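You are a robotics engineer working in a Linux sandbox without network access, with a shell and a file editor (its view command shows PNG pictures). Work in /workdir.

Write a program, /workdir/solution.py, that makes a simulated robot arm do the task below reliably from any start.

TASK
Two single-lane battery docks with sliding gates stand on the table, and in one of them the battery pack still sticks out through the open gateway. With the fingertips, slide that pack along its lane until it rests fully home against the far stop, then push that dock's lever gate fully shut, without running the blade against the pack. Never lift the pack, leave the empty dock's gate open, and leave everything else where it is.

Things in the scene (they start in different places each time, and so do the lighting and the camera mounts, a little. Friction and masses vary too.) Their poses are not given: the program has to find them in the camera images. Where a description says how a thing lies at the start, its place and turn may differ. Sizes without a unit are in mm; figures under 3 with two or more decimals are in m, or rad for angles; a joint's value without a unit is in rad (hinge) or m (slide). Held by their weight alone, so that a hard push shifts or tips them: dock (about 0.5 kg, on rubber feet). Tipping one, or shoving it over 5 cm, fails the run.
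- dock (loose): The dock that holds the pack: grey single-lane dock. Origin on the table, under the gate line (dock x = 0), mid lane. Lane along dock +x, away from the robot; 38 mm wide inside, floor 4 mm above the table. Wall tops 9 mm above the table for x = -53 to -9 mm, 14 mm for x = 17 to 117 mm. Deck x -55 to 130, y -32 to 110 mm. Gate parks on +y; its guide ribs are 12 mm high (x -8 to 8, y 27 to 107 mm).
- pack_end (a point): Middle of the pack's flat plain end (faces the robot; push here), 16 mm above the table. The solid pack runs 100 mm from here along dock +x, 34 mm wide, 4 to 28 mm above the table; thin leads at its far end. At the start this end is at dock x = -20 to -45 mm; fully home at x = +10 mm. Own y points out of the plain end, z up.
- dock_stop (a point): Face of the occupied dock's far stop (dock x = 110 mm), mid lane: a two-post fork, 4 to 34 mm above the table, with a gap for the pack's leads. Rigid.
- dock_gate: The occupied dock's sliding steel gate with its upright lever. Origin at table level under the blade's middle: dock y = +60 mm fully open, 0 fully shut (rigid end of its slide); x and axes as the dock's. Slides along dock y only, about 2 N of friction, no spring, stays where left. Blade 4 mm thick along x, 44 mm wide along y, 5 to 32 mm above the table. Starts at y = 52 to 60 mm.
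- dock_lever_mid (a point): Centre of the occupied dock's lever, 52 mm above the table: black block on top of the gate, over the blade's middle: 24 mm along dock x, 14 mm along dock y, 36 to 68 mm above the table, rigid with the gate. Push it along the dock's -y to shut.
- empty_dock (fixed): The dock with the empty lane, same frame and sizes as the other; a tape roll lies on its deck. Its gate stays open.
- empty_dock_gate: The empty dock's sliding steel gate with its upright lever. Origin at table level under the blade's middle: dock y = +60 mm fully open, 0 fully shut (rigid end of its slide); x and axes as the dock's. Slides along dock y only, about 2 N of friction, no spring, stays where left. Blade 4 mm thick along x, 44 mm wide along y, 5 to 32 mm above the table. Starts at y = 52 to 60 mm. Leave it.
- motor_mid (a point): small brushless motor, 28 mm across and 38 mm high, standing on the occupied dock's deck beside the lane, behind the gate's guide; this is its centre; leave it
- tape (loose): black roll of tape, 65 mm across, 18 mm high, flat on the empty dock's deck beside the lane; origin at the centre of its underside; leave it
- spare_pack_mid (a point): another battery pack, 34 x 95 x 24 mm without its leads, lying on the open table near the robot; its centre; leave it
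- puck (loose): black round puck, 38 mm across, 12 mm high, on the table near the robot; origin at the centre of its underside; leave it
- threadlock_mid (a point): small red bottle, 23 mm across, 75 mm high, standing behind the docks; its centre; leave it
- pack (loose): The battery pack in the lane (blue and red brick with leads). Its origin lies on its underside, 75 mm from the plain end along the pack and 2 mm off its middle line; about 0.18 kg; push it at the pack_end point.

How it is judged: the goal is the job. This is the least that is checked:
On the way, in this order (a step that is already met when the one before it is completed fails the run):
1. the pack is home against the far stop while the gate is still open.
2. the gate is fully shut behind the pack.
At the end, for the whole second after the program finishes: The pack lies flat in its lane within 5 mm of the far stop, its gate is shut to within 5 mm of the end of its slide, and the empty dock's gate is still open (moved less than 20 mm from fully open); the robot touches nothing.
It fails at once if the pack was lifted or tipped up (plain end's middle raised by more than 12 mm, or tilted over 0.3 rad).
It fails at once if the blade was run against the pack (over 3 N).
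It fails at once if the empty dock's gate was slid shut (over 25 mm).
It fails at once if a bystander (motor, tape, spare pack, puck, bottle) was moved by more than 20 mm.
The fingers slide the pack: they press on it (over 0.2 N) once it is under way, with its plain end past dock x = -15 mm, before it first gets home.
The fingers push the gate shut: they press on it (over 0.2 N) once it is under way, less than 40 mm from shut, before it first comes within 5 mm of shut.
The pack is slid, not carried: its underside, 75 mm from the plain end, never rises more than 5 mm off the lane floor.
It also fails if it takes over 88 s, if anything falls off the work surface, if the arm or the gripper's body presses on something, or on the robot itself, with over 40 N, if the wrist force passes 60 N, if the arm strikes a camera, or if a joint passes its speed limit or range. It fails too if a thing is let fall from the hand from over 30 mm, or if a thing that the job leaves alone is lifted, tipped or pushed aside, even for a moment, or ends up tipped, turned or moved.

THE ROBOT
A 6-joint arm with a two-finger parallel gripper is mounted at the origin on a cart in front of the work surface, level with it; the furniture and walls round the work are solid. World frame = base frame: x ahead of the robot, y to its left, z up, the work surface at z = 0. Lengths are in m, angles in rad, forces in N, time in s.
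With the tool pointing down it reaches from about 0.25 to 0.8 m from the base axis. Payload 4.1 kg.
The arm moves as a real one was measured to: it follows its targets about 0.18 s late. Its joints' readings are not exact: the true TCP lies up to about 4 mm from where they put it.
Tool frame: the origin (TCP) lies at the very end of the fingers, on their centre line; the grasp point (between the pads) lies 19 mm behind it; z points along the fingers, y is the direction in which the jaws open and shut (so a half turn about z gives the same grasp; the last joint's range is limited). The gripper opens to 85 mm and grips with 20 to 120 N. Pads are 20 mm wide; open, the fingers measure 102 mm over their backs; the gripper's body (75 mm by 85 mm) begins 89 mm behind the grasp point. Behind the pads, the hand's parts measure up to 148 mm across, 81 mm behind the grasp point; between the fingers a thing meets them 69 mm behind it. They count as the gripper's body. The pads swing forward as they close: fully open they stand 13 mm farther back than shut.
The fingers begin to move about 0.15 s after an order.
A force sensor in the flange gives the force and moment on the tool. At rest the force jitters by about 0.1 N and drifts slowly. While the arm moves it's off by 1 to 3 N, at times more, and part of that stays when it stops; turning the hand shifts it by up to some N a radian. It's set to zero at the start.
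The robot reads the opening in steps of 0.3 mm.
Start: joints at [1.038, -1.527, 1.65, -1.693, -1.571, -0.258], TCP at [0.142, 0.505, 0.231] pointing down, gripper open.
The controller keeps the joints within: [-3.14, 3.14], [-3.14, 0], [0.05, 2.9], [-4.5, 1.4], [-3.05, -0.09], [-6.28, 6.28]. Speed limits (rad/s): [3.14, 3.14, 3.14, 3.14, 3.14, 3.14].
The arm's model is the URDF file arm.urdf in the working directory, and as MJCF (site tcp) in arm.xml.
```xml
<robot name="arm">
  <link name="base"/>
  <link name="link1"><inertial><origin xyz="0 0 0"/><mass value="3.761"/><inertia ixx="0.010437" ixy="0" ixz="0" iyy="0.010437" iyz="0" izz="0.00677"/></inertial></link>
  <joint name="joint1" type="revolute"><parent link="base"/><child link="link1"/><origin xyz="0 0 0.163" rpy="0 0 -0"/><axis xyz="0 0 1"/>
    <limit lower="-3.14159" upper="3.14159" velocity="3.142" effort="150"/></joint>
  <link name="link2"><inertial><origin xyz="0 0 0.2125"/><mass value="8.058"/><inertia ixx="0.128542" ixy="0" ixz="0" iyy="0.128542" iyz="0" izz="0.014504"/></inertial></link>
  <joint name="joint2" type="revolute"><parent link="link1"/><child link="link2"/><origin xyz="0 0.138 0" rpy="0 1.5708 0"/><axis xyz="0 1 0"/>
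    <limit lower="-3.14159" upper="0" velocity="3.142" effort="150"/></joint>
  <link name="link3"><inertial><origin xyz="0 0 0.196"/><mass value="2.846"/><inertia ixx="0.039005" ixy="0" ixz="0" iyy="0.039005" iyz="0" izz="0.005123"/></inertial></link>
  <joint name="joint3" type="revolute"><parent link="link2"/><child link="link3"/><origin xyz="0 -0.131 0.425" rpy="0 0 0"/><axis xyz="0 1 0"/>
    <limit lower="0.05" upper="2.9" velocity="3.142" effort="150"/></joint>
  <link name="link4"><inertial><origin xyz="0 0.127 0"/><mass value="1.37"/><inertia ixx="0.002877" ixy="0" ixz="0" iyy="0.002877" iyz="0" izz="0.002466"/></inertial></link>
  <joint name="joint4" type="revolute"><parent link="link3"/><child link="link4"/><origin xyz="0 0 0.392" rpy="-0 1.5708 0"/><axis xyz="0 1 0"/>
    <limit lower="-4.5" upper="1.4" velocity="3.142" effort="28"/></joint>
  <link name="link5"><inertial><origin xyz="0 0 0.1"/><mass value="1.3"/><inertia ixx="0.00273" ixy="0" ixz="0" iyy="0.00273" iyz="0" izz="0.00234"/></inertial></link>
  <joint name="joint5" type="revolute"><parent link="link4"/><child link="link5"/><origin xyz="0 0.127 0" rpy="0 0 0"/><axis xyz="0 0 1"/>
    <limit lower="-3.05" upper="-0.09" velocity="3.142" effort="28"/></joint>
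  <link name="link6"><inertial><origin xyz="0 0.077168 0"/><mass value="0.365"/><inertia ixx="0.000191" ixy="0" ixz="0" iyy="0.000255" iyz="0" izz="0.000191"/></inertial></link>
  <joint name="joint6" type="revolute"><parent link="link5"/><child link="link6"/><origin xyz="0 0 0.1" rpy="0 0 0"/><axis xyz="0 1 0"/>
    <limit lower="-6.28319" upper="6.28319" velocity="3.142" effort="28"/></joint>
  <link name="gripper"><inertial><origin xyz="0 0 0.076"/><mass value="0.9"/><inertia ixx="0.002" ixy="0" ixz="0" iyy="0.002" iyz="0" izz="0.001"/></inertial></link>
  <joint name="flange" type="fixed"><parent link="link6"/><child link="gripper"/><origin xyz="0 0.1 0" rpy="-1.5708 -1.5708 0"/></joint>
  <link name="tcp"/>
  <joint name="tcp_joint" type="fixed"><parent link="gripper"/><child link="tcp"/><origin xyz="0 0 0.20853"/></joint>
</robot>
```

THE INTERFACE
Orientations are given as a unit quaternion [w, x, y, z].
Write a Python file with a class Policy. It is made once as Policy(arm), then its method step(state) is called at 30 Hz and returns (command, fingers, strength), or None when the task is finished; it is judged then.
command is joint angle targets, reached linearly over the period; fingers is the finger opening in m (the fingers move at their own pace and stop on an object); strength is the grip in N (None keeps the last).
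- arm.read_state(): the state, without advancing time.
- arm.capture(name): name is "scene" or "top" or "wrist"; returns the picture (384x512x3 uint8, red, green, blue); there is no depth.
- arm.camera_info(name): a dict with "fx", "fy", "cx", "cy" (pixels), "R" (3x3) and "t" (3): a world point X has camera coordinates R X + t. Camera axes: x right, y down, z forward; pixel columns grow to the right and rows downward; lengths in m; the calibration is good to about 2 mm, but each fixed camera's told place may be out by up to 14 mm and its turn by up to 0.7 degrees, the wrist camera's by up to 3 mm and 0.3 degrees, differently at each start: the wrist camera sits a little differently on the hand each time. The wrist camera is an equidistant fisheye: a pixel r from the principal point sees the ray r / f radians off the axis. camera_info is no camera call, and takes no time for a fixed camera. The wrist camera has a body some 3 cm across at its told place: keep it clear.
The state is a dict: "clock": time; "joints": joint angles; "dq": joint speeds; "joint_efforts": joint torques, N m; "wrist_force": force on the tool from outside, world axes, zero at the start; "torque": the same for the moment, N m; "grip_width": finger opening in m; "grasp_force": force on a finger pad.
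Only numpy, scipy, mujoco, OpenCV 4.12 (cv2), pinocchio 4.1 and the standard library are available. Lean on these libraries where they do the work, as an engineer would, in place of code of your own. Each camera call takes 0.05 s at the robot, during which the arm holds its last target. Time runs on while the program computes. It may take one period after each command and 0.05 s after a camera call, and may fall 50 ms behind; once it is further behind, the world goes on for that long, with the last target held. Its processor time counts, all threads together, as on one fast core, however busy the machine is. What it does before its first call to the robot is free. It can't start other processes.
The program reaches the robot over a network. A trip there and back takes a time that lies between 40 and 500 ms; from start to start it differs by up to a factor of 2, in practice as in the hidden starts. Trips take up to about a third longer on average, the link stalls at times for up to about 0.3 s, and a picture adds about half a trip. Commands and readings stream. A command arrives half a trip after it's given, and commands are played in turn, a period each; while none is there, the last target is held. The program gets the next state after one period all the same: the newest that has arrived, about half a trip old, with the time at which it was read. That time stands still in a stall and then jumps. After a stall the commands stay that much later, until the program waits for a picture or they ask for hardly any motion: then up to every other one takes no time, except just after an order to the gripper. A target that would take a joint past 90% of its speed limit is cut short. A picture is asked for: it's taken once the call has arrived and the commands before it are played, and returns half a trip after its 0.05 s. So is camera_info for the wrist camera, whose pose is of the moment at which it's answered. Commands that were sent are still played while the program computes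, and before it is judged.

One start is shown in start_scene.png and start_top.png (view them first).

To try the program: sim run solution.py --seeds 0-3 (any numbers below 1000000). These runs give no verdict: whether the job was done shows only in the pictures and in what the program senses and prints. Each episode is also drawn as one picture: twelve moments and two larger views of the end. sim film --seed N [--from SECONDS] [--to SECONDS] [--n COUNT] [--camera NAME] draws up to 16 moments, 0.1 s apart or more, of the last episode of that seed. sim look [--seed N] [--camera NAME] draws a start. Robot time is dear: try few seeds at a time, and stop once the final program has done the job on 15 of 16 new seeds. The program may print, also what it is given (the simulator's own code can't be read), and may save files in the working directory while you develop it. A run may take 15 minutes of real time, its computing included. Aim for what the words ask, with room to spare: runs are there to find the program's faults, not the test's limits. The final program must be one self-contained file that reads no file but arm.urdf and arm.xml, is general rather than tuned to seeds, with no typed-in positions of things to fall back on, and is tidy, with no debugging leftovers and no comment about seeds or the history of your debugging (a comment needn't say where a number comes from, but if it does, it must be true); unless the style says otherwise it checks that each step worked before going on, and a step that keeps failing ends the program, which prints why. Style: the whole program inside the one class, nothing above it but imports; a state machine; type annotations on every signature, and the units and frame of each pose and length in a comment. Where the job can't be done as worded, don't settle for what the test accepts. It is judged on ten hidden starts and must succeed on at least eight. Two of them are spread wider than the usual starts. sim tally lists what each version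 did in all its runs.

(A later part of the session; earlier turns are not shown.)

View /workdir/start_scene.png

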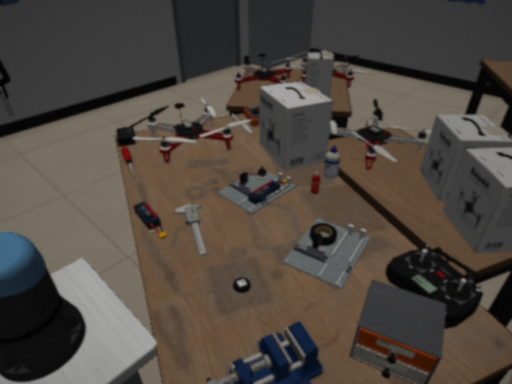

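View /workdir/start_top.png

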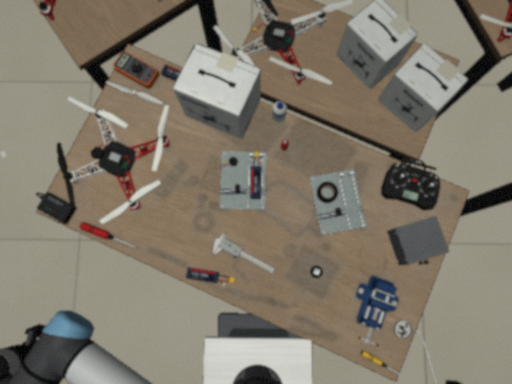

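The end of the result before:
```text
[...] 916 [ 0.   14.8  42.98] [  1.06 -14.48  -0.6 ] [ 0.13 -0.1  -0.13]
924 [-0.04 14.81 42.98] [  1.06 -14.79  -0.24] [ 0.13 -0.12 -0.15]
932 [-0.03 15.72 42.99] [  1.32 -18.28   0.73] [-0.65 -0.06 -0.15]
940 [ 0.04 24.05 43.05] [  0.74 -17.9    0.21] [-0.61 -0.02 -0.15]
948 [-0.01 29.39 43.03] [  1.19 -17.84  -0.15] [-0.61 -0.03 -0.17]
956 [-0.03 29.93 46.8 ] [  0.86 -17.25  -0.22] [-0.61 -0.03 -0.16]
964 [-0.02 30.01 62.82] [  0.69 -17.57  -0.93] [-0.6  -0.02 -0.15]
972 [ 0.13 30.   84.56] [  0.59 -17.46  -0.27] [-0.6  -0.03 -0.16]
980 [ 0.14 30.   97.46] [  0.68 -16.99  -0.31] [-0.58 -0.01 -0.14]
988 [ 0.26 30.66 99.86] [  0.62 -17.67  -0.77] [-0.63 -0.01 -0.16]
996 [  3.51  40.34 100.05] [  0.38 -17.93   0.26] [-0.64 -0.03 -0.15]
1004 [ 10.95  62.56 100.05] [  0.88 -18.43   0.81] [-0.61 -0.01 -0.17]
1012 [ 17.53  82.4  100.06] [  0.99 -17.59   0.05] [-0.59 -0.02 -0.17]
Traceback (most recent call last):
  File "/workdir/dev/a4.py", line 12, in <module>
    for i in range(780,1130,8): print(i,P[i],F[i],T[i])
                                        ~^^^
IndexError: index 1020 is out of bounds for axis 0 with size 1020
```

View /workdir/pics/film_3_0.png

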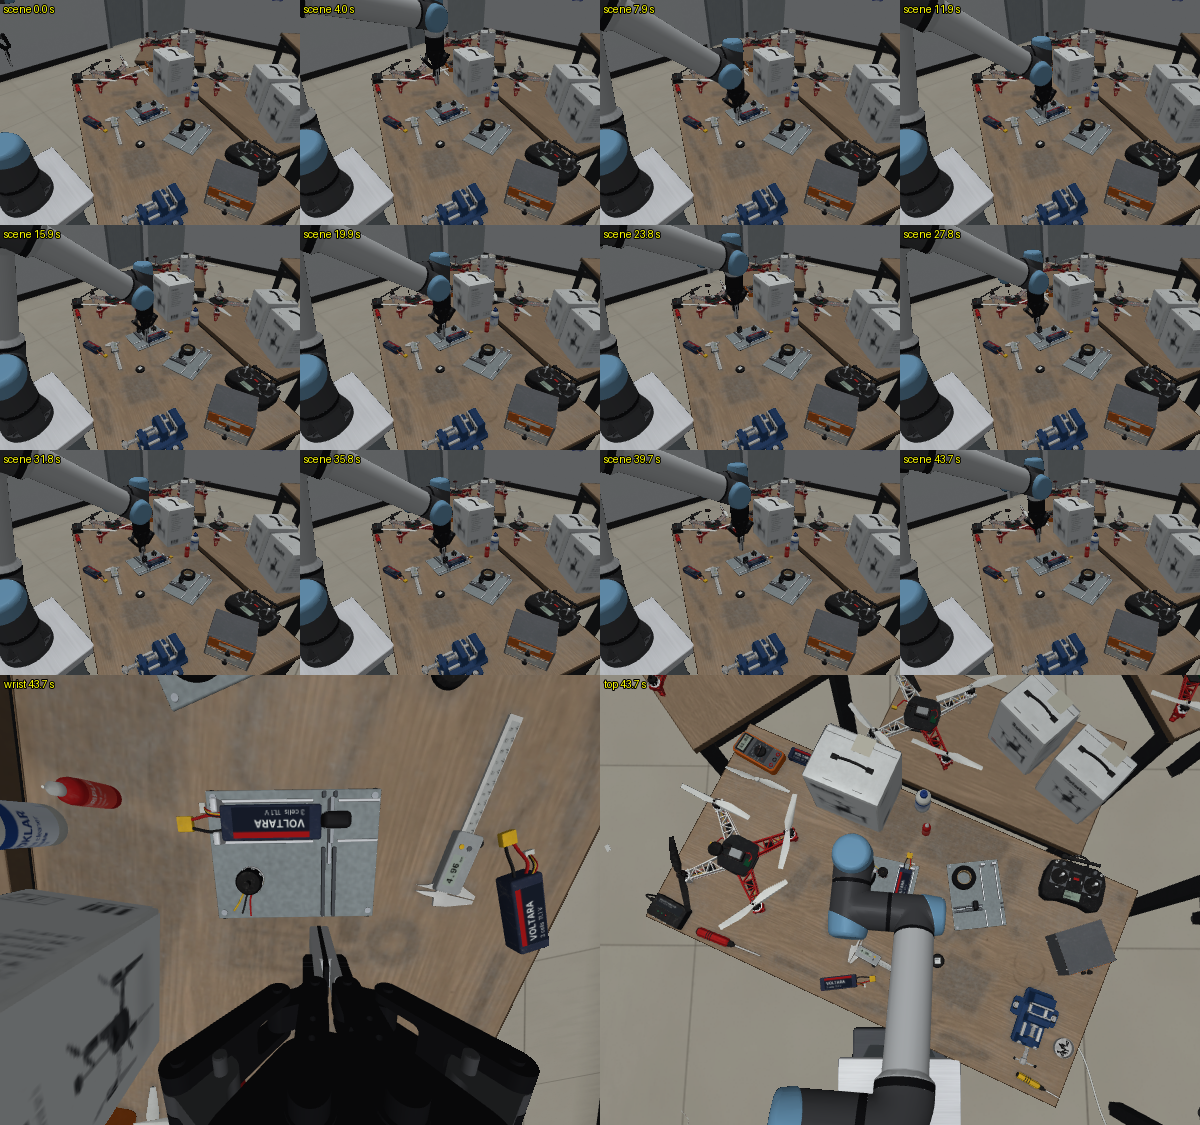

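```bash
cd /workdir; cat > solution.py <<'E'
from typing import Any, Callable, Generator, NamedTuple, Optional

import cv2
import mujoco
import numpy as np
from scipy.ndimage import gaussian_filter1d
from scipy.optimize import least_squares
from scipy.spatial.transform import Rotation


class Policy:
    """Slides the battery pack home in its dock, then pushes that dock's gate shut.

    State machine:

        survey -> inspect -> lower -> push -> withdraw -> inspect -> ... -> done | failed

    `inspect` measures dock, pack and gate with the wrist camera. That checks the last
    push and picks the next one: the pack until it is home, and only then the gate.
    Each state is a generator that yields once per control period and returns the name
    of the next state.

    Units are m, rad, N and s. The world frame is the robot's base frame. The dock frame
    has its origin on the table under the gate line, mid lane, x along the lane and z up.
    A pose is [x, y, z, yaw] in the world frame. The tool always points down, fingers
    shut, with tool x along dock -y: the hand's narrow side then passes the lever, and
    the wrist camera looks onto the dock.
    """

    class Slider(NamedTuple):
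        """A dark block that is pushed along one dock axis until it meets a stop."""

        name: str
        axis: int                      # dock axis of travel: 0 is x, 1 is y
        sign: float                    # direction of the push along that axis
        span: tuple[float, float]      # m, dock frame: where its centre is looked for
        home: float                    # m, dock frame: its centre when at the stop
        length: float                  # m, along the axis of travel
        width: float                   # m, across it
        heights: tuple[float, float]   # m, dock frame: underside and top
        finger: float                  # m, from the TCP to the finger face that pushes
        tip_z: tuple[float, float]     # m, dock frame: TCP height at first, and at its lowest
        touch_load: float              # N, more than this means the fingers are on it
        stop_load: float               # N over the sliding load that means it is at the stop
        overrun: float                 # m past the predicted stop at which a push ends anyway

    PACK = Slider(name="pack", axis=0, sign=1.0, span=(-0.010, 0.066), home=0.060,
                  length=0.100, width=0.034, heights=(0.004, 0.028), finger=0.0085,
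                  tip_z=(0.015, 0.015), touch_load=0.2, stop_load=1.2, overrun=0.005)
    GATE = Slider(name="gate", axis=1, sign=-1.0, span=(-0.006, 0.068), home=0.0,
                  length=0.014, width=0.024, heights=(0.036, 0.068), finger=0.010,
                  tip_z=(0.055, 0.041), touch_load=0.8, stop_load=0.5, overrun=0.0015)

    # The deck's top face: m, dock frame.
    DECK_X = (-0.055, 0.130)
    DECK_Y = (-0.032, 0.110)
    DECK_Z = 0.004

    # Where the dock is looked for: what the arm reaches, with the lane leading away from it.
    SEARCH_POSE = np.array([0.55, 0.0, 0.0, 0.0])   # world pose
    SEARCH_RANGE = (0.25, 0.45, 0.8)                # +- m in x, m in y, rad in yaw
    NEARBY_RANGE = (0.06, 0.06, 0.2)                # the same, round an earlier estimate

    VIEW_TIP = np.array([-0.008, 0.092, 0.130])     # m, dock frame: TCP for wrist pictures
    VIEW_TOLERANCE = 0.025     # m, farther than this from VIEW_TIP the picture is taken again
    STANDOFF = 0.008           # m between finger and slider when the fingers come down
    AIM_ERROR = 0.006          # m, how far from the camera's prediction a touch may come
    CREEP_ZONE = 0.0015        # m before the predicted stop that are covered at CREEP_SPEED
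    HOME_TOLERANCE = 0.002     # m, largest measured gap that counts as at the stop

    PERIOD = 1 / 30            # s
    SLIDE_SPEED = 0.012        # m/s
    CREEP_SPEED = 0.001        # m/s, slow because a felt stop is answered up to 1 s late
    WIPE_SPEED = 0.0015        # m/s, downward while pushing
    GRIP = 25.0                # N
    MOMENT_ARM = 0.29          # m, wrist moment per N of sideways force at the fingertips
    JAM_LOAD = 2.0             # N over the sliding load that ends a push anywhere
    LANDING_FORCE = 8.0        # N upward that ends a descent

    MAX_PUSHES = 3             # per slider
    MAX_LOOKS = 4              # per measurement
    LAST_PUSH_START = 70.0     # s, a push begun later would not end in time

    def __init__(self, arm: Any) -> None:
        self.arm = arm
        self.model = mujoco.MjModel.from_xml_path("arm.xml")
        self.data = mujoco.MjData(self.model)
        self.states: dict[str, Callable[[], Generator[None, None, str]]] = {
            "survey": self.survey, "inspect": self.inspect, "lower": self.lower,
            "push": self.push, "withdraw": self.withdraw}
        self.active = self.survey()
        self.reading: dict[str, Any] = {}
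        self.joints = np.zeros(6)      # rad, commanded
        self.target = np.zeros(4)      # commanded world pose of the TCP; yaw of tool x
        self.dock = np.zeros(4)        # world pose of the occupied dock
        self.slider = self.PACK        # what is being pushed
        self.gap = 0.0                 # m that it has left to go
        self.pushes = {self.PACK.name: 0, self.GATE.name: 0}

    def step(self, state: dict[str, Any]) -> Optional[tuple[np.ndarray, float, float]]:
        """Runs the state machine for one control period."""
        self.reading = state
        while True:
            try:
                next(self.active)
                return self.joints.copy(), 0.0, self.GRIP
            except StopIteration as end:
                if end.value in ("done", "failed"):
                    return None
                self.active = self.states[end.value]()

    # ---------------------------------------------------------------- states

    def survey(self) -> Generator[None, None, str]:
        """Finds the occupied dock roughly in the top camera and brings the hand over it."""
        self.joints = np.array(self.reading["joints"], dtype=float)
        position, rotation = self.forward(self.joints)
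        self.target = np.append(position, np.arctan2(rotation[1, 0], rotation[0, 0]))
        for _ in range(self.MAX_LOOKS):
            dock = self.match_dock(self.take_picture("top"), self.SEARCH_POSE, self.SEARCH_RANGE)
            if dock is not None:
                self.dock = dock
                above = self.tool_pose(self.VIEW_TIP)
                above[2] = self.target[2]
                yield from self.move(above, 3.2)
                return "inspect"
            yield
        return self.fail("the top camera shows no dock with a pack in it")

    def inspect(self) -> Generator[None, None, str]:
        """Measures dock, pack and gate from above and decides what to push next."""
        for _ in range(self.MAX_LOOKS):
            yield from self.move(self.tool_pose(self.VIEW_TIP), 1.2)
            if not (yield from self.settle()):
                return self.fail("the arm does not reach its viewing pose")
            picture = self.take_picture("wrist")
            rough = self.match_dock(picture, self.dock, self.NEARBY_RANGE)
            if rough is None:
                continue
            dock = self.fit_deck(picture, rough)
            self.dock = rough if dock is None else dock
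            off_view = np.linalg.norm(self.to_dock(self.target[:3]) - self.VIEW_TIP)
            if dock is None or off_view > self.VIEW_TOLERANCE:
                continue
            pack_gap = self.measure_gap(picture, self.PACK)
            gate_gap = self.measure_gap(picture, self.GATE)
            if pack_gap is not None and gate_gap is not None:
                return self.decide(pack_gap, gate_gap)
        return self.fail("the wrist camera cannot make out the dock, its pack and its lever")

    def lower(self) -> Generator[None, None, str]:
        """Brings the fingertips down just behind the slider."""
        slider = self.slider
        yield from self.move(self.push_pose(-self.STANDOFF, self.VIEW_TIP[2]), 1.2)
        free_force = self.reading["wrist_force"][2]
        for _ in self.move(self.push_pose(-self.STANDOFF, slider.tip_z[0]), 2.0):
            if self.reading["wrist_force"][2] - free_force > self.LANDING_FORCE:
                print(f"the fingers landed on something behind the {slider.name}")
                return "withdraw"
            yield
        if not (yield from self.settle()):
            print(f"the fingers did not get down behind the {slider.name}")
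            return "withdraw"
        return "push"

    def push(self) -> Generator[None, None, str]:
        """Slides the slider along, and creeps the last bit until the stop is felt.

        The dock slips at little more than the gate's own friction. So the place of the
        first touch and the measured gap bound the stroke, and on the lever the fingers
        wipe slowly downward, which presses the dock onto its feet.
        """
        slider = self.slider
        at_rest = []
        for _ in range(10):
            at_rest.append(self.push_load())
            yield
        tare = float(np.median(at_rest))

        advance, height, speed = -self.STANDOFF, slider.tip_z[0], 0.0   # as in push_pose; m/s
        places: list[float] = []   # m, measured advance
        loads: list[float] = []    # N against the push
        clock = None
        while True:
            if self.reading["clock"] != clock:
                clock = self.reading["clock"]
                places.append(self.measured_advance())
                loads.append(self.push_load() - tare)
            touch = self.first_touch(places, loads)
            if touch is None:
                stop, doubt, sliding_load = self.gap, self.AIM_ERROR, 2 * slider.touch_load
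            else:
                stop = self.gap + (places[touch - 1] + places[touch]) / 2
                doubt, sliding_load = 0.0, float(np.median(loads[touch:]))
            near_stop = touch is not None and places[-1] > stop - 2 * self.CREEP_ZONE
            if min(loads[-2:]) > sliding_load + (slider.stop_load if near_stop else self.JAM_LOAD):
                break
            limit = stop + max(doubt, slider.overrun)
            if advance >= limit:
                yield from self.settle()
                break
            to_creep_zone = stop - doubt - self.CREEP_ZONE - advance
            speed = min(speed + self.CREEP_SPEED, self.SLIDE_SPEED,
                        self.CREEP_SPEED + 4.0 * max(to_creep_zone, 0.0))
            advance += speed * self.PERIOD
            height = max(height - self.WIPE_SPEED * self.PERIOD, slider.tip_z[1])
            self.command(self.push_pose(advance, height))
            yield
        retreat = max(places[-1] - self.STANDOFF, -self.STANDOFF)
        yield from self.move(self.push_pose(retreat, height), 0.5)
        return "withdraw"

    def withdraw(self) -> Generator[None, None, str]:
        """Raises the fingers straight up, clear of the dock."""
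        above = self.target.copy()
        above[2] = self.dock[2] + self.VIEW_TIP[2]
        yield from self.move(above, 1.2)
        return "inspect"

    def decide(self, pack_gap: float, gate_gap: float) -> str:
        """Picks the next state from how far (m) pack and gate are from their stops."""
        print(f"{self.reading['clock']:.1f} s: pack {pack_gap * 1e3:.1f} mm from home, "
              f"gate {gate_gap * 1e3:.1f} mm from shut")
        if pack_gap > self.HOME_TOLERANCE:
            if gate_gap < 0.045:
                return self.fail("the pack is not home and the blade is in the fingers' way")
            self.slider, self.gap = self.PACK, pack_gap
        elif gate_gap > self.HOME_TOLERANCE:
            self.slider, self.gap = self.GATE, gate_gap
        else:
            print("done: the pack is home and the gate is shut")
            return "done"
        name = self.slider.name
        if self.pushes[name] >= self.MAX_PUSHES:
            return self.fail(f"the {name} is not at its stop after {self.MAX_PUSHES} pushes")
        if self.reading["clock"] > self.LAST_PUSH_START:
            return self.fail(f"no time is left to push the {name}")
        if self.reading["grip_width"] > 0.003:
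            return self.fail("the fingers did not shut")
        self.pushes[name] += 1
        return "lower"

    @staticmethod
    def fail(reason: str) -> str:
        """Prints why the program gives up, and names the final state."""
        print(f"failed: {reason}")
        return "failed"

    # ---------------------------------------------------------------- touch

    def push_load(self) -> float:
        """Force (N, with the sensor's offset) against the push.

        It is taken from the wrist moment, which is far less noisy than the force.
        """
        direction = np.zeros(3)
        direction[self.slider.axis] = self.slider.sign
        moment_axis = np.cross([0.0, 0.0, 1.0], self.spin(self.dock[3]) @ direction)
        return float(moment_axis @ self.reading["torque"]) / self.MOMENT_ARM

    def first_touch(self, places: list[float], loads: list[float]) -> Optional[int]:
        """Index of the sample at which the load stepped up for good, if that is plausible."""
        index = int(np.argmin(np.cumsum(np.array(loads) - self.slider.touch_load))) + 1
        if index + 5 > len(loads) or abs(places[index]) > self.AIM_ERROR:
            return None
        return index

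    def touch_place(self) -> float:
        """TCP coordinate (m, dock frame, along the axis of travel) of the expected touch."""
        slider = self.slider
        return slider.home - slider.sign * (self.gap + slider.length / 2 + slider.finger)

    def push_pose(self, advance: float, height: float) -> np.ndarray:
        """World pose of the TCP `advance` m past the expected touch, at dock z = `height` m."""
        tip = np.array([0.0, 0.0, height])
        tip[self.slider.axis] = self.touch_place() + self.slider.sign * advance
        return self.tool_pose(tip)

    def measured_advance(self) -> float:
        """How far (m) the joint readings put the TCP past the expected touch."""
        tip = self.to_dock(self.forward(self.reading["joints"])[0])
        return float(self.slider.sign * (tip[self.slider.axis] - self.touch_place()))

    # ---------------------------------------------------------------- vision

    def take_picture(self, camera: str) -> dict[str, Any]:
        """The camera's calibration, with two float images: `warmth` and `brightness`."""
        rgb = self.arm.capture(camera).astype(np.float32)
        warmth = (rgb[..., 0] - rgb[..., 2]) / (rgb.sum(axis=2) + 30.0)   # high on the wood
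        green = rgb[..., 1]                                               # low on blue and red
        return {**self.arm.camera_info(camera), "fisheye": camera == "wrist",
                "warmth": np.clip(warmth, -0.1, 0.2), "brightness": green / np.median(green)}

    def project(self, picture: dict[str, Any], pose: np.ndarray, points: np.ndarray) -> np.ndarray:
        """Pixels of `points` (m, shape [..., 3]) given in the frame with world pose `pose`."""
        rays = self.to_world(pose, points) @ np.transpose(picture["R"]) + picture["t"]
        if picture["fisheye"]:
            radius = np.hypot(rays[..., :1], rays[..., 1:2]) + 1e-12
            scale = np.arctan2(radius, rays[..., 2:]) / radius
        else:
            scale = 1.0 / rays[..., 2:]
        focal, centre = [picture["fx"], picture["fy"]], [picture["cx"], picture["cy"]]
        return rays[..., :2] * scale * focal + centre

    @staticmethod
    def sample(image: np.ndarray, pixels: np.ndarray) -> np.ndarray:
        """Image values on a grid of pixels (shape [rows, columns, 2])."""
        return cv2.remap(image, pixels.astype(np.float32), None, cv2.INTER_LINEAR,
                         borderMode=cv2.BORDER_REPLICATE)

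    def match_dock(self, picture: dict[str, Any], around: np.ndarray,
                   reach: tuple[float, float, float]) -> Optional[np.ndarray]:
        """Rough world pose of a grey deck on wood with a dark pack in its lane.

        The search covers +- `reach` (m, m, rad) round the world pose `around`.
        """
        cell, rim, dark_weight = 0.004, 0.018, 2.0   # m, m of wood round the deck, no unit
        xs = np.arange(self.DECK_X[0] - rim, self.DECK_X[1] + rim, cell)   # m, dock frame
        ys = np.arange(self.DECK_Y[0] - rim, self.DECK_Y[1] + rim, cell)
        x, y = np.meshgrid(xs, ys, indexing="ij")
        deck = ((x > self.DECK_X[0]) & (x < self.DECK_X[1])
                & (y > self.DECK_Y[0]) & (y < self.DECK_Y[1]))
        pack = (np.abs(x - 0.025) < self.PACK.length / 2) & (np.abs(y) < self.PACK.width / 2)
        template = np.dstack([~deck, dark_weight * pack]).astype(np.float32)
        darkness = np.clip(1.0 - picture["brightness"], 0.0, 1.0)
        features = np.dstack([picture["warmth"] / 0.15, dark_weight * darkness])

        radius = np.hypot(reach[0], reach[1])
        x, y = np.meshgrid(np.arange(xs[0] - radius, xs[-1] + radius, cell),
                           np.arange(ys[0] - radius, ys[-1] + radius, cell), indexing="ij")
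        grid = np.dstack([x, y, np.full_like(x, self.DECK_Z)])
        best_score, best_pose = 0.5, None
        for turn in np.arange(-reach[2], reach[2] + 1e-6, 0.05):
            frame = around + [0.0, 0.0, 0.0, turn]
            rectified = self.sample(features, self.project(picture, frame, grid))
            scores = cv2.matchTemplate(rectified, template, cv2.TM_CCOEFF_NORMED)
            shifts = grid[:scores.shape[0], :scores.shape[1]] - [xs[0], ys[0], self.DECK_Z]
            origins = self.to_world(frame, shifts)
            scores[np.any(np.abs(origins - around[:3])[..., :2] > reach[:2], axis=2)] = 0.0
            peak = np.unravel_index(np.argmax(scores), scores.shape)
            if scores[peak] > best_score:
                best_score, best_pose = scores[peak], np.append(origins[peak], frame[3])
        return best_pose

    def fit_deck(self, picture: dict[str, Any], pose: np.ndarray) -> Optional[np.ndarray]:
        """Refines the dock's world pose by fitting the deck's outline to the grey-wood edge."""
        corners = np.array([[self.DECK_X[i], self.DECK_Y[j], self.DECK_Z]
                            for i, j in ((0, 0), (1, 0), (1, 1), (0, 1))])   # m, dock frame
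        sides = np.roll(corners, -1, axis=0) - corners
        shares = np.linspace(0.1, 0.9, 30)
        outline = (corners[:, None] + sides[:, None] * shares[:, None]).reshape(-1, 3)
        along = np.repeat(sides / np.linalg.norm(sides, axis=1)[:, None], len(shares), axis=0)
        outward = np.cross(along, [0.0, 0.0, 1.0])

        def misfit(guess: np.ndarray, seen: np.ndarray, normals: np.ndarray) -> np.ndarray:
            """Pixels between the outline at world pose `guess` and the edge as seen."""
            return np.sum((self.project(picture, guess, outline) - seen) * normals, axis=1)

        for search in (0.012, 0.005, 0.003):   # m to either side of the outline
            offsets = np.arange(-search, search, 0.0002)
            combs = outline[:, None] + outward[:, None] * offsets[:, None]
            profiles = self.sample(picture["warmth"], self.project(picture, pose, combs))
            steepest = gaussian_filter1d(profiles, 4, axis=1, order=1).argmax(axis=1)
            edge = outline + outward * offsets[steepest, None]
            pixels = self.project(picture, pose, edge)
            tangents = self.project(picture, pose, edge + 0.001 * along) - pixels
            across = tangents[:, ::-1] * [1, -1] / np.linalg.norm(tangents, axis=1)[:, None]
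            fit = least_squares(misfit, pose, args=(pixels, across), loss="cauchy",
                                f_scale=0.5, x_scale=[0.001, 0.001, 0.001, 0.01])
            pose = fit.x
        agreement = (np.abs(fit.fun) < 1.0).reshape(4, -1).mean(axis=1)   # of each side
        return pose if agreement.min() > 0.4 and abs(pose[2]) < 0.012 else None

    def measure_gap(self, picture: dict[str, Any], slider: Slider) -> Optional[float]:
        """How far (m) a slider is from its stop, from the two ends of its dark silhouette."""
        cell = 0.0002                    # m
        bottom, top = slider.heights     # m, dock frame, as are all places below
        places = np.arange(slider.span[0] - slider.length, slider.span[1] + slider.length, cell)
        strip = np.full((len(places), 15, 3), top)
        strip[..., slider.axis] = places[:, None]
        strip[..., 1 - slider.axis] = np.linspace(-0.35, 0.35, 15) * slider.width
        profile = self.sample(picture["brightness"], self.project(picture, self.dock, strip))
        slope = gaussian_filter1d(profile.mean(axis=1), 4, order=1)

        # An end that faces the camera is outlined by its lower edge, otherwise by its upper.
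        eye = self.to_dock(-np.transpose(picture["R"]) @ picture["t"])
        shrink = (eye[2] - top) / (eye[2] - bottom)
        centres = np.arange(*slider.span, cell)
        evidence = []
        for side in (-1.0, 1.0):
            upper = centres + side * slider.length / 2
            lower = eye[slider.axis] + (upper - eye[slider.axis]) * shrink
            outer = side * np.maximum(side * upper, side * lower)
            evidence.append(np.maximum(side * np.interp(outer, places, slope), 0.0))

        # Both ends must show. Their mean cancels the effect of the rounded edges.
        both = np.prod(gaussian_filter1d(np.array(evidence), 5, axis=1), axis=0)
        nearby = np.abs(centres - centres[np.argmax(both)]) < 0.002
        ends = np.array(evidence)[:, nearby]
        if ends.max(axis=1).min() < 0.012:
            return None
        return float(slider.sign * (slider.home - centres[nearby][ends.argmax(axis=1)].mean()))

    # ---------------------------------------------------------------- frames and motion

    @staticmethod
    def spin(yaw: float) -> np.ndarray:
        """Rotation matrix for `yaw` rad about z."""
        return Rotation.from_euler("z", yaw).as_matrix()

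    def to_world(self, pose: np.ndarray, points: np.ndarray) -> np.ndarray:
        """World coordinates (m) of points given in the frame with world pose `pose`."""
        return points @ self.spin(pose[3]).T + pose[:3]

    def to_dock(self, point: np.ndarray) -> np.ndarray:
        """Dock coordinates (m) of a world point."""
        return (point - self.dock[:3]) @ self.spin(self.dock[3])

    def tool_pose(self, tip: np.ndarray) -> np.ndarray:
        """World pose of the tool with its TCP at `tip` (m, dock frame)."""
        return np.append(self.to_world(self.dock, tip), self.dock[3] - np.pi / 2)

    def forward(self, joints: np.ndarray) -> tuple[np.ndarray, np.ndarray]:
        """Position (m) and rotation matrix of the TCP in the world frame."""
        self.data.qpos[:] = joints
        mujoco.mj_kinematics(self.model, self.data)
        mujoco.mj_comPos(self.model, self.data)
        site = self.data.site("tcp")
        return site.xpos.copy(), site.xmat.reshape(3, 3).copy()

    def command(self, pose: np.ndarray) -> None:
        """Sets the joint targets for a world pose of the TCP near the last one."""
        wanted = self.spin(pose[3]) @ np.diag([1.0, -1.0, -1.0])
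        jacobian = np.zeros((6, 6))
        for _ in range(3):
            position, rotation = self.forward(self.joints)
            turn = Rotation.from_matrix(wanted @ rotation.T).as_rotvec()
            mujoco.mj_jacSite(self.model, self.data, jacobian[:3], jacobian[3:],
                              self.model.site("tcp").id)
            self.joints += np.linalg.solve(jacobian, np.append(pose[:3] - position, turn))
        self.target = pose

    def move(self, goal: np.ndarray, duration: float) -> Generator[None, None, None]:
        """Moves the TCP in a straight line to a world pose, with minimum jerk."""
        start = self.target
        for u in np.linspace(0.0, 1.0, round(duration / self.PERIOD) + 1)[1:]:
            self.command(start + (goal - start) * u**3 * (10 - 15 * u + 6 * u**2))
            yield

    def settle(self) -> Generator[None, None, bool]:
        """Holds the target until the arm reports that it rests there; False if it never does."""
        for _ in range(round(2.5 / self.PERIOD)):
            error = np.linalg.norm(self.forward(self.reading["joints"])[0] - self.target[:3])
            if error < 0.0005 and np.max(np.abs(self.reading["dq"])) < 0.01:
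                return True
            yield
        return False
E
cat > dev/t1.py <<'E'
import sys,pickle,time,cv2,numpy as np
sys.path.insert(0,'.')
from solution import Policy
np.set_printoptions(precision=4,suppress=True)
class A:
    def capture(s,n): return s.im
    def camera_info(s,n): return s.ci
a=A(); P=Policy(a)
for f in ['p1','p2']:
  for a.im,a.ci,*_ in pickle.load(open(f'dev/{f}.pkl','rb'))[1]:
    t=time.time(); pic=P.take_picture('wrist'); r=P.match_dock(pic,np.array([.56,.03,0,-.15]),P.NEARBY_RANGE)
    d=None if r is None else P.fit_deck(pic,r)
    if d is None: print(f,r,None); continue
    P.dock=d; print(f,r,d,P.to_dock(-a.ci['R'].T@a.ci['t']),P.measure_gap(pic,P.PACK),P.measure_gap(pic,P.GATE),round(time.time()-t,2))
E
python dev/t1.py; for s in $(seq 6 35); do sim look --seed $s --camera top; done | tail -1
```

```text
p1 [ 0.5472  0.0113  0.     -0.2   ] [ 0.544   0.0121  0.0013 -0.2273] [0.0426 0.003  0.3876] 0.0320999999999999 0.0555999999999999 0.19
p1 [ 0.5424  0.013   0.     -0.25  ] [ 0.543   0.0125  0.0013 -0.2272] [0.0436 0.0028 0.2876] 0.0320999999999999 0.0548999999999999 0.16
p1 [ 0.5472  0.0113  0.     -0.2   ] [ 0.5419  0.0128  0.003  -0.2254] [-0.0437 -0.0887  0.286 ] 0.0320999999999999 0.0546999999999999 0.16
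p1 None None
p1 [ 0.5424  0.013   0.     -0.25  ] None
p1 [ 0.5433  0.0121  0.     -0.2   ] [ 0.5413  0.0129  0.0017 -0.2292] [-0.0637  0.0301  0.2872] None 0.0552999999999999 0.16
p1 [ 0.5424  0.013   0.     -0.25  ] [ 0.5414  0.0127  0.0018 -0.2287] [-0.0438  0.0307  0.2871] None 0.055399999999999894 0.17
p2 None None
p2 None None
p2 None None
p2 [ 0.5472  0.0113  0.     -0.2   ] [ 0.5464  0.0115  0.0016 -0.2158] [0.0304 0.0045 0.2884] 0.000599999999999816 0.0547999999999999 0.17
p2 [ 0.5825  0.0042  0.     -0.2   ] None
p2 None None
p2 None None
p2 [ 0.5472  0.0113  0.     -0.2   ] [ 0.5461  0.0103  0.0016 -0.2121] [0.0305 0.0056 0.2884] 0.000599999999999816 9.999999999998942e-05 0.2
picture: /workdir/pics/look_37.png
```

```bash
cd /workdir; cat > dev/t2.py <<'E'
import sys,pickle,time,cv2,numpy as np
sys.path.insert(0,'.')
from solution import Policy
np.set_printoptions(precision=3,suppress=True)
class A:
    def capture(s,n): return s.im
    def camera_info(s,n): return s.ci
a=A(); P=Policy(a)
mt=cv2.matchTemplate; S=[]
def m2(*x): r=mt(*x); S.append(r); return r
cv2.matchTemplate=m2
a.ci=pickle.load(open('dev/p0.pkl','rb'))['top'][1]
out=[]
for i in list(range(1,7))+list(range(8,38)):
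    b=cv2.imread(f'pics/look_{i}.png'); a.im=b[...,::-1]; S.clear(); t=time.time()
    pic=P.take_picture('top'); r=P.match_dock(pic,P.SEARCH_POSE,P.SEARCH_RANGE); t=time.time()-t
    best=max(s.max() for s in S)
    # runner-up elsewhere
    sec=0; rad=np.hypot(.25,.45)
    for k,s in enumerate(S):
        I,J=np.indices(s.shape); o=P.to_world(P.SEARCH_POSE+[0,0,0,-.8+.05*k],np.dstack([I*.004-rad,J*.004-rad,0*I]))
        sec=max(sec,s[np.linalg.norm(o-r[:3],axis=2)>.06].max())
    print(i,r,round(best,2),round(sec,2),round(t,2))
    c=np.array([[-.055,-.032,0],[.13,-.032,0],[.13,.11,0],[-.055,.11,0]])
    cv2.polylines(b,[P.project(pic,r,c).round().astype('i4')],True,(0,255,0)); out.append(b[110:280,140:396])
cv2.imwrite('m.png',np.vstack([np.hstack(out[i:i+6]) for i in range(0,36,6)]))
for f in ['p1','p2']:
  for a.im,a.ci,*_ in pickle.load(open(f'dev/{f}.pkl','rb'))[1]:
    S.clear(); pic=P.take_picture('wrist'); r=P.match_dock(pic,np.array([.56,.03,0,-.15]),P.NEARBY_RANGE); print(max(s.max() for s in S))
E
python dev/t2.py
```

View /workdir/m.png

```text
1 [ 0.553  0.009  0.    -0.2  ] 0.74 0.4 3.62
2 [ 0.572 -0.113  0.     0.25 ] 0.69 0.41 2.33
3 [ 0.566  0.047  0.    -0.15 ] 0.75 0.41 2.27
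4 [ 0.576 -0.174  0.     0.05 ] 0.71 0.42 2.34
5 [ 0.489  0.197  0.    -0.2  ] 0.77 0.43 2.36
6 [ 0.5   -0.151  0.    -0.1  ] 0.72 0.41 2.92
8 [ 0.567  0.193  0.    -0.1  ] 0.73 0.41 2.39
9 [ 0.574 -0.116  0.    -0.15 ] 0.72 0.47 2.34
10 [ 0.586 -0.188  0.     0.1  ] 0.71 0.41 2.23
11 [ 0.573 -0.262  0.     0.1  ] 0.71 0.41 2.11
12 [ 0.597  0.059  0.    -0.15 ] 0.74 0.4 2.42
13 [ 0.489  0.178  0.    -0.25 ] 0.76 0.46 3.49
14 [ 0.549 -0.173  0.    -0.15 ] 0.74 0.42 2.32
15 [ 0.574 -0.21   0.    -0.1  ] 0.71 0.4 2.25
16 [ 0.582 -0.172  0.     0.2  ] 0.71 0.43 2.36
17 [ 0.575  0.057  0.    -0.2  ] 0.74 0.4 2.32
18 [ 0.592 -0.217  0.    -0.05 ] 0.73 0.5 2.09
19 [ 0.612  0.102  0.    -0.05 ] 0.7 0.41 3.03
20 [ 0.511 -0.117  0.    -0.2  ] 0.71 0.41 2.42
21 [ 0.536 -0.155  0.    -0.2  ] 0.73 0.41 2.62
22 [ 0.539 -0.227  0.     0.   ] 0.71 0.41 3.35
23 [ 0.558  0.073  0.    -0.2  ] 0.77 0.4 2.35
24 [ 0.569 -0.138  0.     0.1  ] 0.74 0.41 2.26
25 [ 0.561  0.048  0.    -0.2  ] 0.75 0.4 2.22
26 [ 0.611 -0.147  0.     0.   ] 0.73 0.46 3.45
27 [ 0.543  0.042  0.    -0.1  ] 0.73 0.44 2.78
28 [0.575 0.165 0.    0.1  ] 0.74 0.4 2.7
29 [ 0.572 -0.23   0.    -0.1  ] 0.71 0.4 2.66
30 [ 0.558  0.232  0.    -0.2  ] 0.74 0.42 2.87
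31 [ 0.543  0.166  0.    -0.05 ] 0.75 0.41 2.73
32 [0.551 0.041 0.    0.   ] 0.74 0.43 2.8
33 [ 0.539 -0.203  0.     0.   ] 0.72 0.42 3.22
34 [ 0.55  -0.176  0.    -0.1  ] 0.74 0.42 3.2
35 [ 0.531 -0.186  0.    -0.15 ] 0.72 0.41 3.23
36 [ 0.539  0.185  0.    -0.15 ] 0.73 0.46 3.13
37 [ 0.536 -0.226  0.     0.2  ] 0.73 0.39 2.69
0.7216432
0.7104206
0.5039102
0.39515063
0.65394235
0.5129032
0.575365
0.31786674
0.2560032
0.24722515
0.57027787
0.5424733
0.35756922
0.32136852
0.66210437
```

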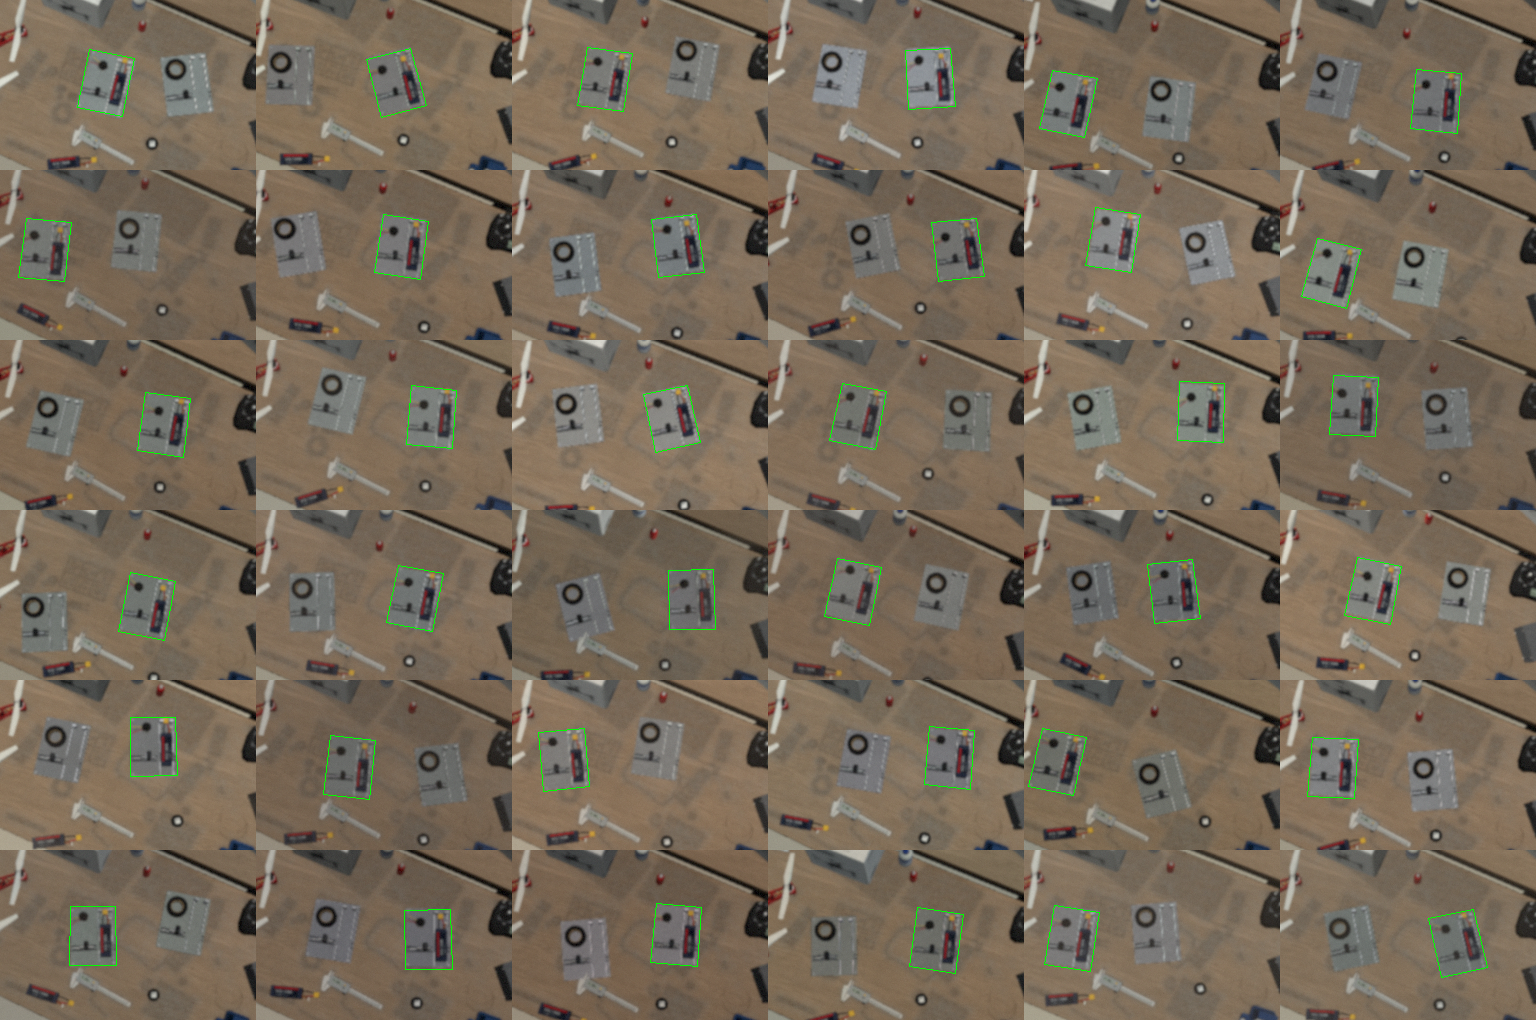

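```bash
cd /workdir; python - <<'E'
s=open('solution.py').read()
s=s.replace('''    PACK = Slider(''','''    class Search(NamedTuple):
        """How widely and how finely the dock is looked for round a world pose."""

        reach: tuple[float, float]     # +- m, in world x and y
        turn: float                    # +- rad, in yaw
        cell: float                    # m, step in position
        turn_step: float               # rad, step in yaw
        min_score: float               # correlation below which nothing is found

    PACK = Slider(''',1)
a=s.index("    # Where the dock is looked for"); b=s.index("    VIEW_TIP =")
s=s[:a]+'''    # The first search covers what the arm reaches, with the lane leading away from the robot.
    WORKSPACE_CENTRE = np.array([0.525, 0.0, 0.0, 0.0])   # world pose
    WIDE_SEARCH = Search(reach=(0.275, 0.45), turn=0.8, cell=0.006, turn_step=0.1, min_score=0.5)
    NEAR_SEARCH = Search(reach=(0.06, 0.06), turn=0.2, cell=0.004, turn_step=0.04, min_score=0.3)

'''+s[b:]
s=s.replace('''            dock = self.match_dock(self.take_picture("top"), self.SEARCH_POSE, self.SEARCH_RANGE)
''','''            picture = self.take_picture("top")
            dock = self.match_dock(picture, self.WORKSPACE_CENTRE, self.WIDE_SEARCH)
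''')
s=s.replace("self.NEARBY_RANGE","self.NEAR_SEARCH")
s=s.replace('''                   reach: tuple[float, float, float]) -> Optional[np.ndarray]:
        """Rough world pose of a grey deck on wood with a dark pack in its lane.

        The search covers +- `reach` (m, m, rad) round the world pose `around`.
        """
        cell, rim, dark_weight = 0.004, 0.018, 2.0   # m, m of wood round the deck, no unit
''','''                   search: Search) -> Optional[np.ndarray]:
        """Rough world pose of a grey deck on wood with a dark pack in its lane.

        The search is centred on the world pose `around`.
        """
        cell, dark_weight = search.cell, 2.0
        rim = 4.5 * cell   # m of wood round the deck
''')
s=s.replace("np.hypot(reach[0], reach[1])","np.hypot(*search.reach)").replace("best_pose = 0.5, None","best_pose = search.min_score, None")
s=s.replace("np.arange(-reach[2], reach[2] + 1e-6, 0.05)","np.arange(-search.turn, search.turn + 1e-6, search.turn_step)").replace("> reach[:2]","> search.reach")
s=s.replace("for search in (0.012, 0.005, 0.003):","for margin in (0.012, 0.005, 0.003):").replace("np.arange(-search, search, 0.0002)","np.arange(-margin, margin, 0.0002)")
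open('solution.py','w').write(s)
t=open('dev/t2.py').read().replace('SEARCH_POSE','WORKSPACE_CENTRE').replace('SEARCH_RANGE','WIDE_SEARCH').replace('NEARBY_RANGE','NEAR_SEARCH').replace('.25,.45','.275,.45').replace('.05*k','.1*k').replace('*.004','*.006')
open('dev/t2.py','w').write(t)
E
python dev/t2.py | head -36
cat > dev/wrap.py <<'E'

import pickle, time, os
Base = Policy
class Policy(Base):
    def __init__(s, arm):
        super().__init__(arm); s.log=[]; s.pics=[]
        cap=arm.capture
    def take_picture(s, cam):
        class A:
            def capture(_, n): _.im=real.capture(n); return _.im
            def camera_info(_, n): _.ci=real.camera_info(n); return _.ci
        real=s.arm; s.arm=a=A(); p=super().take_picture(cam); s.arm=real; s.pics.append((a.im,a.ci,cam)); return p
    def decide(s,a,b):
        print('   dock',np.round(s.dock[:3]*1e3,1),round(np.degrees(s.dock[3]),2)); return super().decide(a,b)
    def first_touch(s,p,l):
        k=super().first_touch(p,l); s.last=(list(p),list(l),k); return k
    def withdraw(s):
        p,l,k=s.last
        print('   ',s.slider.name,'touch',None if k is None else round(p[k]*1e3,1),'slide load',None if k is None else round(float(np.median(l[k:])),2),'end travel-gap',None if k is None else round((p[-1]-p[k]-s.gap)*1e3,1),'last load',round(l[-1],2))
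        return (yield from super().withdraw())
    def step(s, st):
        r=super().step(st)
        s.log.append((st,s.active.__name__,s.slider.name,s.push_load(),s.measured_advance(),s.target.copy()))
        if r is None:
            fn='dev/log_%d_%d.pkl'%(s.dock[0]*1e3,s.dock[1]*1e3); print(fn); pickle.dump((s.log,s.pics),open(fn,'wb'))
        return r
E
cat solution.py dev/wrap.py > dev/run.py; sim run dev/run.py --seeds 4; sim run dev/run.py --seeds 9
```

```text
1 [ 0.552  0.007  0.    -0.2  ] 0.78 0.44 0.8
2 [ 0.567 -0.113  0.     0.2  ] 0.72 0.43 0.78
3 [ 0.566  0.047  0.    -0.2  ] 0.79 0.44 0.72
4 [ 0.574 -0.173  0.    -0.   ] 0.73 0.49 0.68
5 [ 0.486  0.198  0.    -0.2  ] 0.79 0.46 0.77
6 [ 0.498 -0.153  0.    -0.1  ] 0.74 0.44 0.77
8 [ 0.563  0.19   0.    -0.1  ] 0.74 0.43 0.78
9 [ 0.574 -0.119  0.    -0.1  ] 0.74 0.47 0.82
10 [ 0.587 -0.186  0.     0.1  ] 0.72 0.47 0.73
11 [ 0.576 -0.26   0.     0.1  ] 0.71 0.44 0.7
12 [ 0.597  0.054  0.    -0.1  ] 0.77 0.47 0.89
13 [ 0.488  0.182  0.    -0.3  ] 0.77 0.47 0.77
14 [ 0.546 -0.169  0.    -0.2  ] 0.75 0.44 0.84
15 [ 0.57  -0.215  0.    -0.1  ] 0.74 0.47 0.79
16 [ 0.579 -0.172  0.     0.2  ] 0.73 0.44 0.6
17 [ 0.574  0.058  0.    -0.2  ] 0.76 0.44 0.6
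18 [ 0.588 -0.217  0.    -0.1  ] 0.75 0.51 0.6
19 [ 0.608  0.101  0.    -0.1  ] 0.73 0.44 0.81
20 [ 0.508 -0.118  0.    -0.2  ] 0.73 0.43 0.81
21 [ 0.531 -0.154  0.    -0.2  ] 0.76 0.45 0.64
22 [ 0.538 -0.227  0.    -0.   ] 0.74 0.44 0.8
23 [ 0.559  0.073  0.    -0.2  ] 0.79 0.44 0.58
24 [ 0.57 -0.14  0.    0.1 ] 0.76 0.47 0.77
25 [ 0.56   0.049  0.    -0.2  ] 0.76 0.43 0.77
26 [ 0.61  -0.149  0.    -0.   ] 0.76 0.49 0.73
27 [ 0.542  0.041  0.    -0.1  ] 0.74 0.43 0.61
28 [0.57  0.162 0.    0.1  ] 0.76 0.43 0.64
29 [ 0.569 -0.233  0.    -0.1  ] 0.73 0.45 0.67
30 [ 0.555  0.233  0.    -0.2  ] 0.76 0.45 0.78
31 [ 0.544  0.163  0.    -0.   ] 0.75 0.47 0.57
32 [ 0.55   0.043  0.    -0.   ] 0.75 0.44 0.6
33 [ 0.538 -0.203  0.    -0.   ] 0.74 0.46 0.54
34 [ 0.544 -0.176  0.    -0.1  ] 0.77 0.44 0.61
35 [ 0.531 -0.187  0.    -0.1  ] 0.73 0.44 0.73
36 [ 0.539  0.188  0.    -0.2  ] 0.74 0.47 0.62
37 [ 0.536 -0.23   0.     0.2  ] 0.74 0.47 0.56
seed 4: ran (41.57 s, 0.34 s of it while the program computed)
  peaks (forces smoothed over 0.04 s; joint_speed as a share of its limit): {'wrist_N': 8.67, 'joint_speed': 0.41}
  printed:
       dock [502.6 174.3  -1. ] -11.05
    5.9 s: pack 42.0 mm from home, gate 58.3 mm from shut
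        pack touch -0.8 slide load 0.71 end travel-gap -0.7 last load 2.24
       dock [502.5 174.3  -1.1] -11.1
    21.2 s: pack 0.6 mm from home, gate 58.4 mm from shut
        gate touch -0.7 slide load 2.02 end travel-gap -0.1 last load 2.79
       dock [502.4 174.3  -1.1] -11.12
    38.8 s: pack 0.5 mm from home, gate -0.0 mm from shut
    done: the pack is home and the gate is shut
    dev/log_502_174.pkl
seed 4 drawn, picture: /workdir/pics/film_4_4.png
1 run
seed 9: ran (31.87 s, 0.53 s of it while the program computed)
  peaks (forces smoothed over 0.04 s; joint_speed as a share of its limit): {'wrist_N': 5.58, 'joint_speed': 0.37}
  printed:
       dock [ 564.5 -261.8    1.8] 8.7
    5.7 s: pack 44.2 mm from home, gate 59.8 mm from shut
        pack touch 1.7 slide load 0.52 end travel-gap -0.5 last load 2.05
       dock [ 600.  -256.6    1.7] 8.72
    29.4 s: pack 35.8 mm from home, gate 11.4 mm from shut
    failed: the pack is not home and the blade is in the fingers' way
    dev/log_599_-256.pkl
seed 9 drawn, picture: /workdir/pics/film_5_9.png
1 run
```

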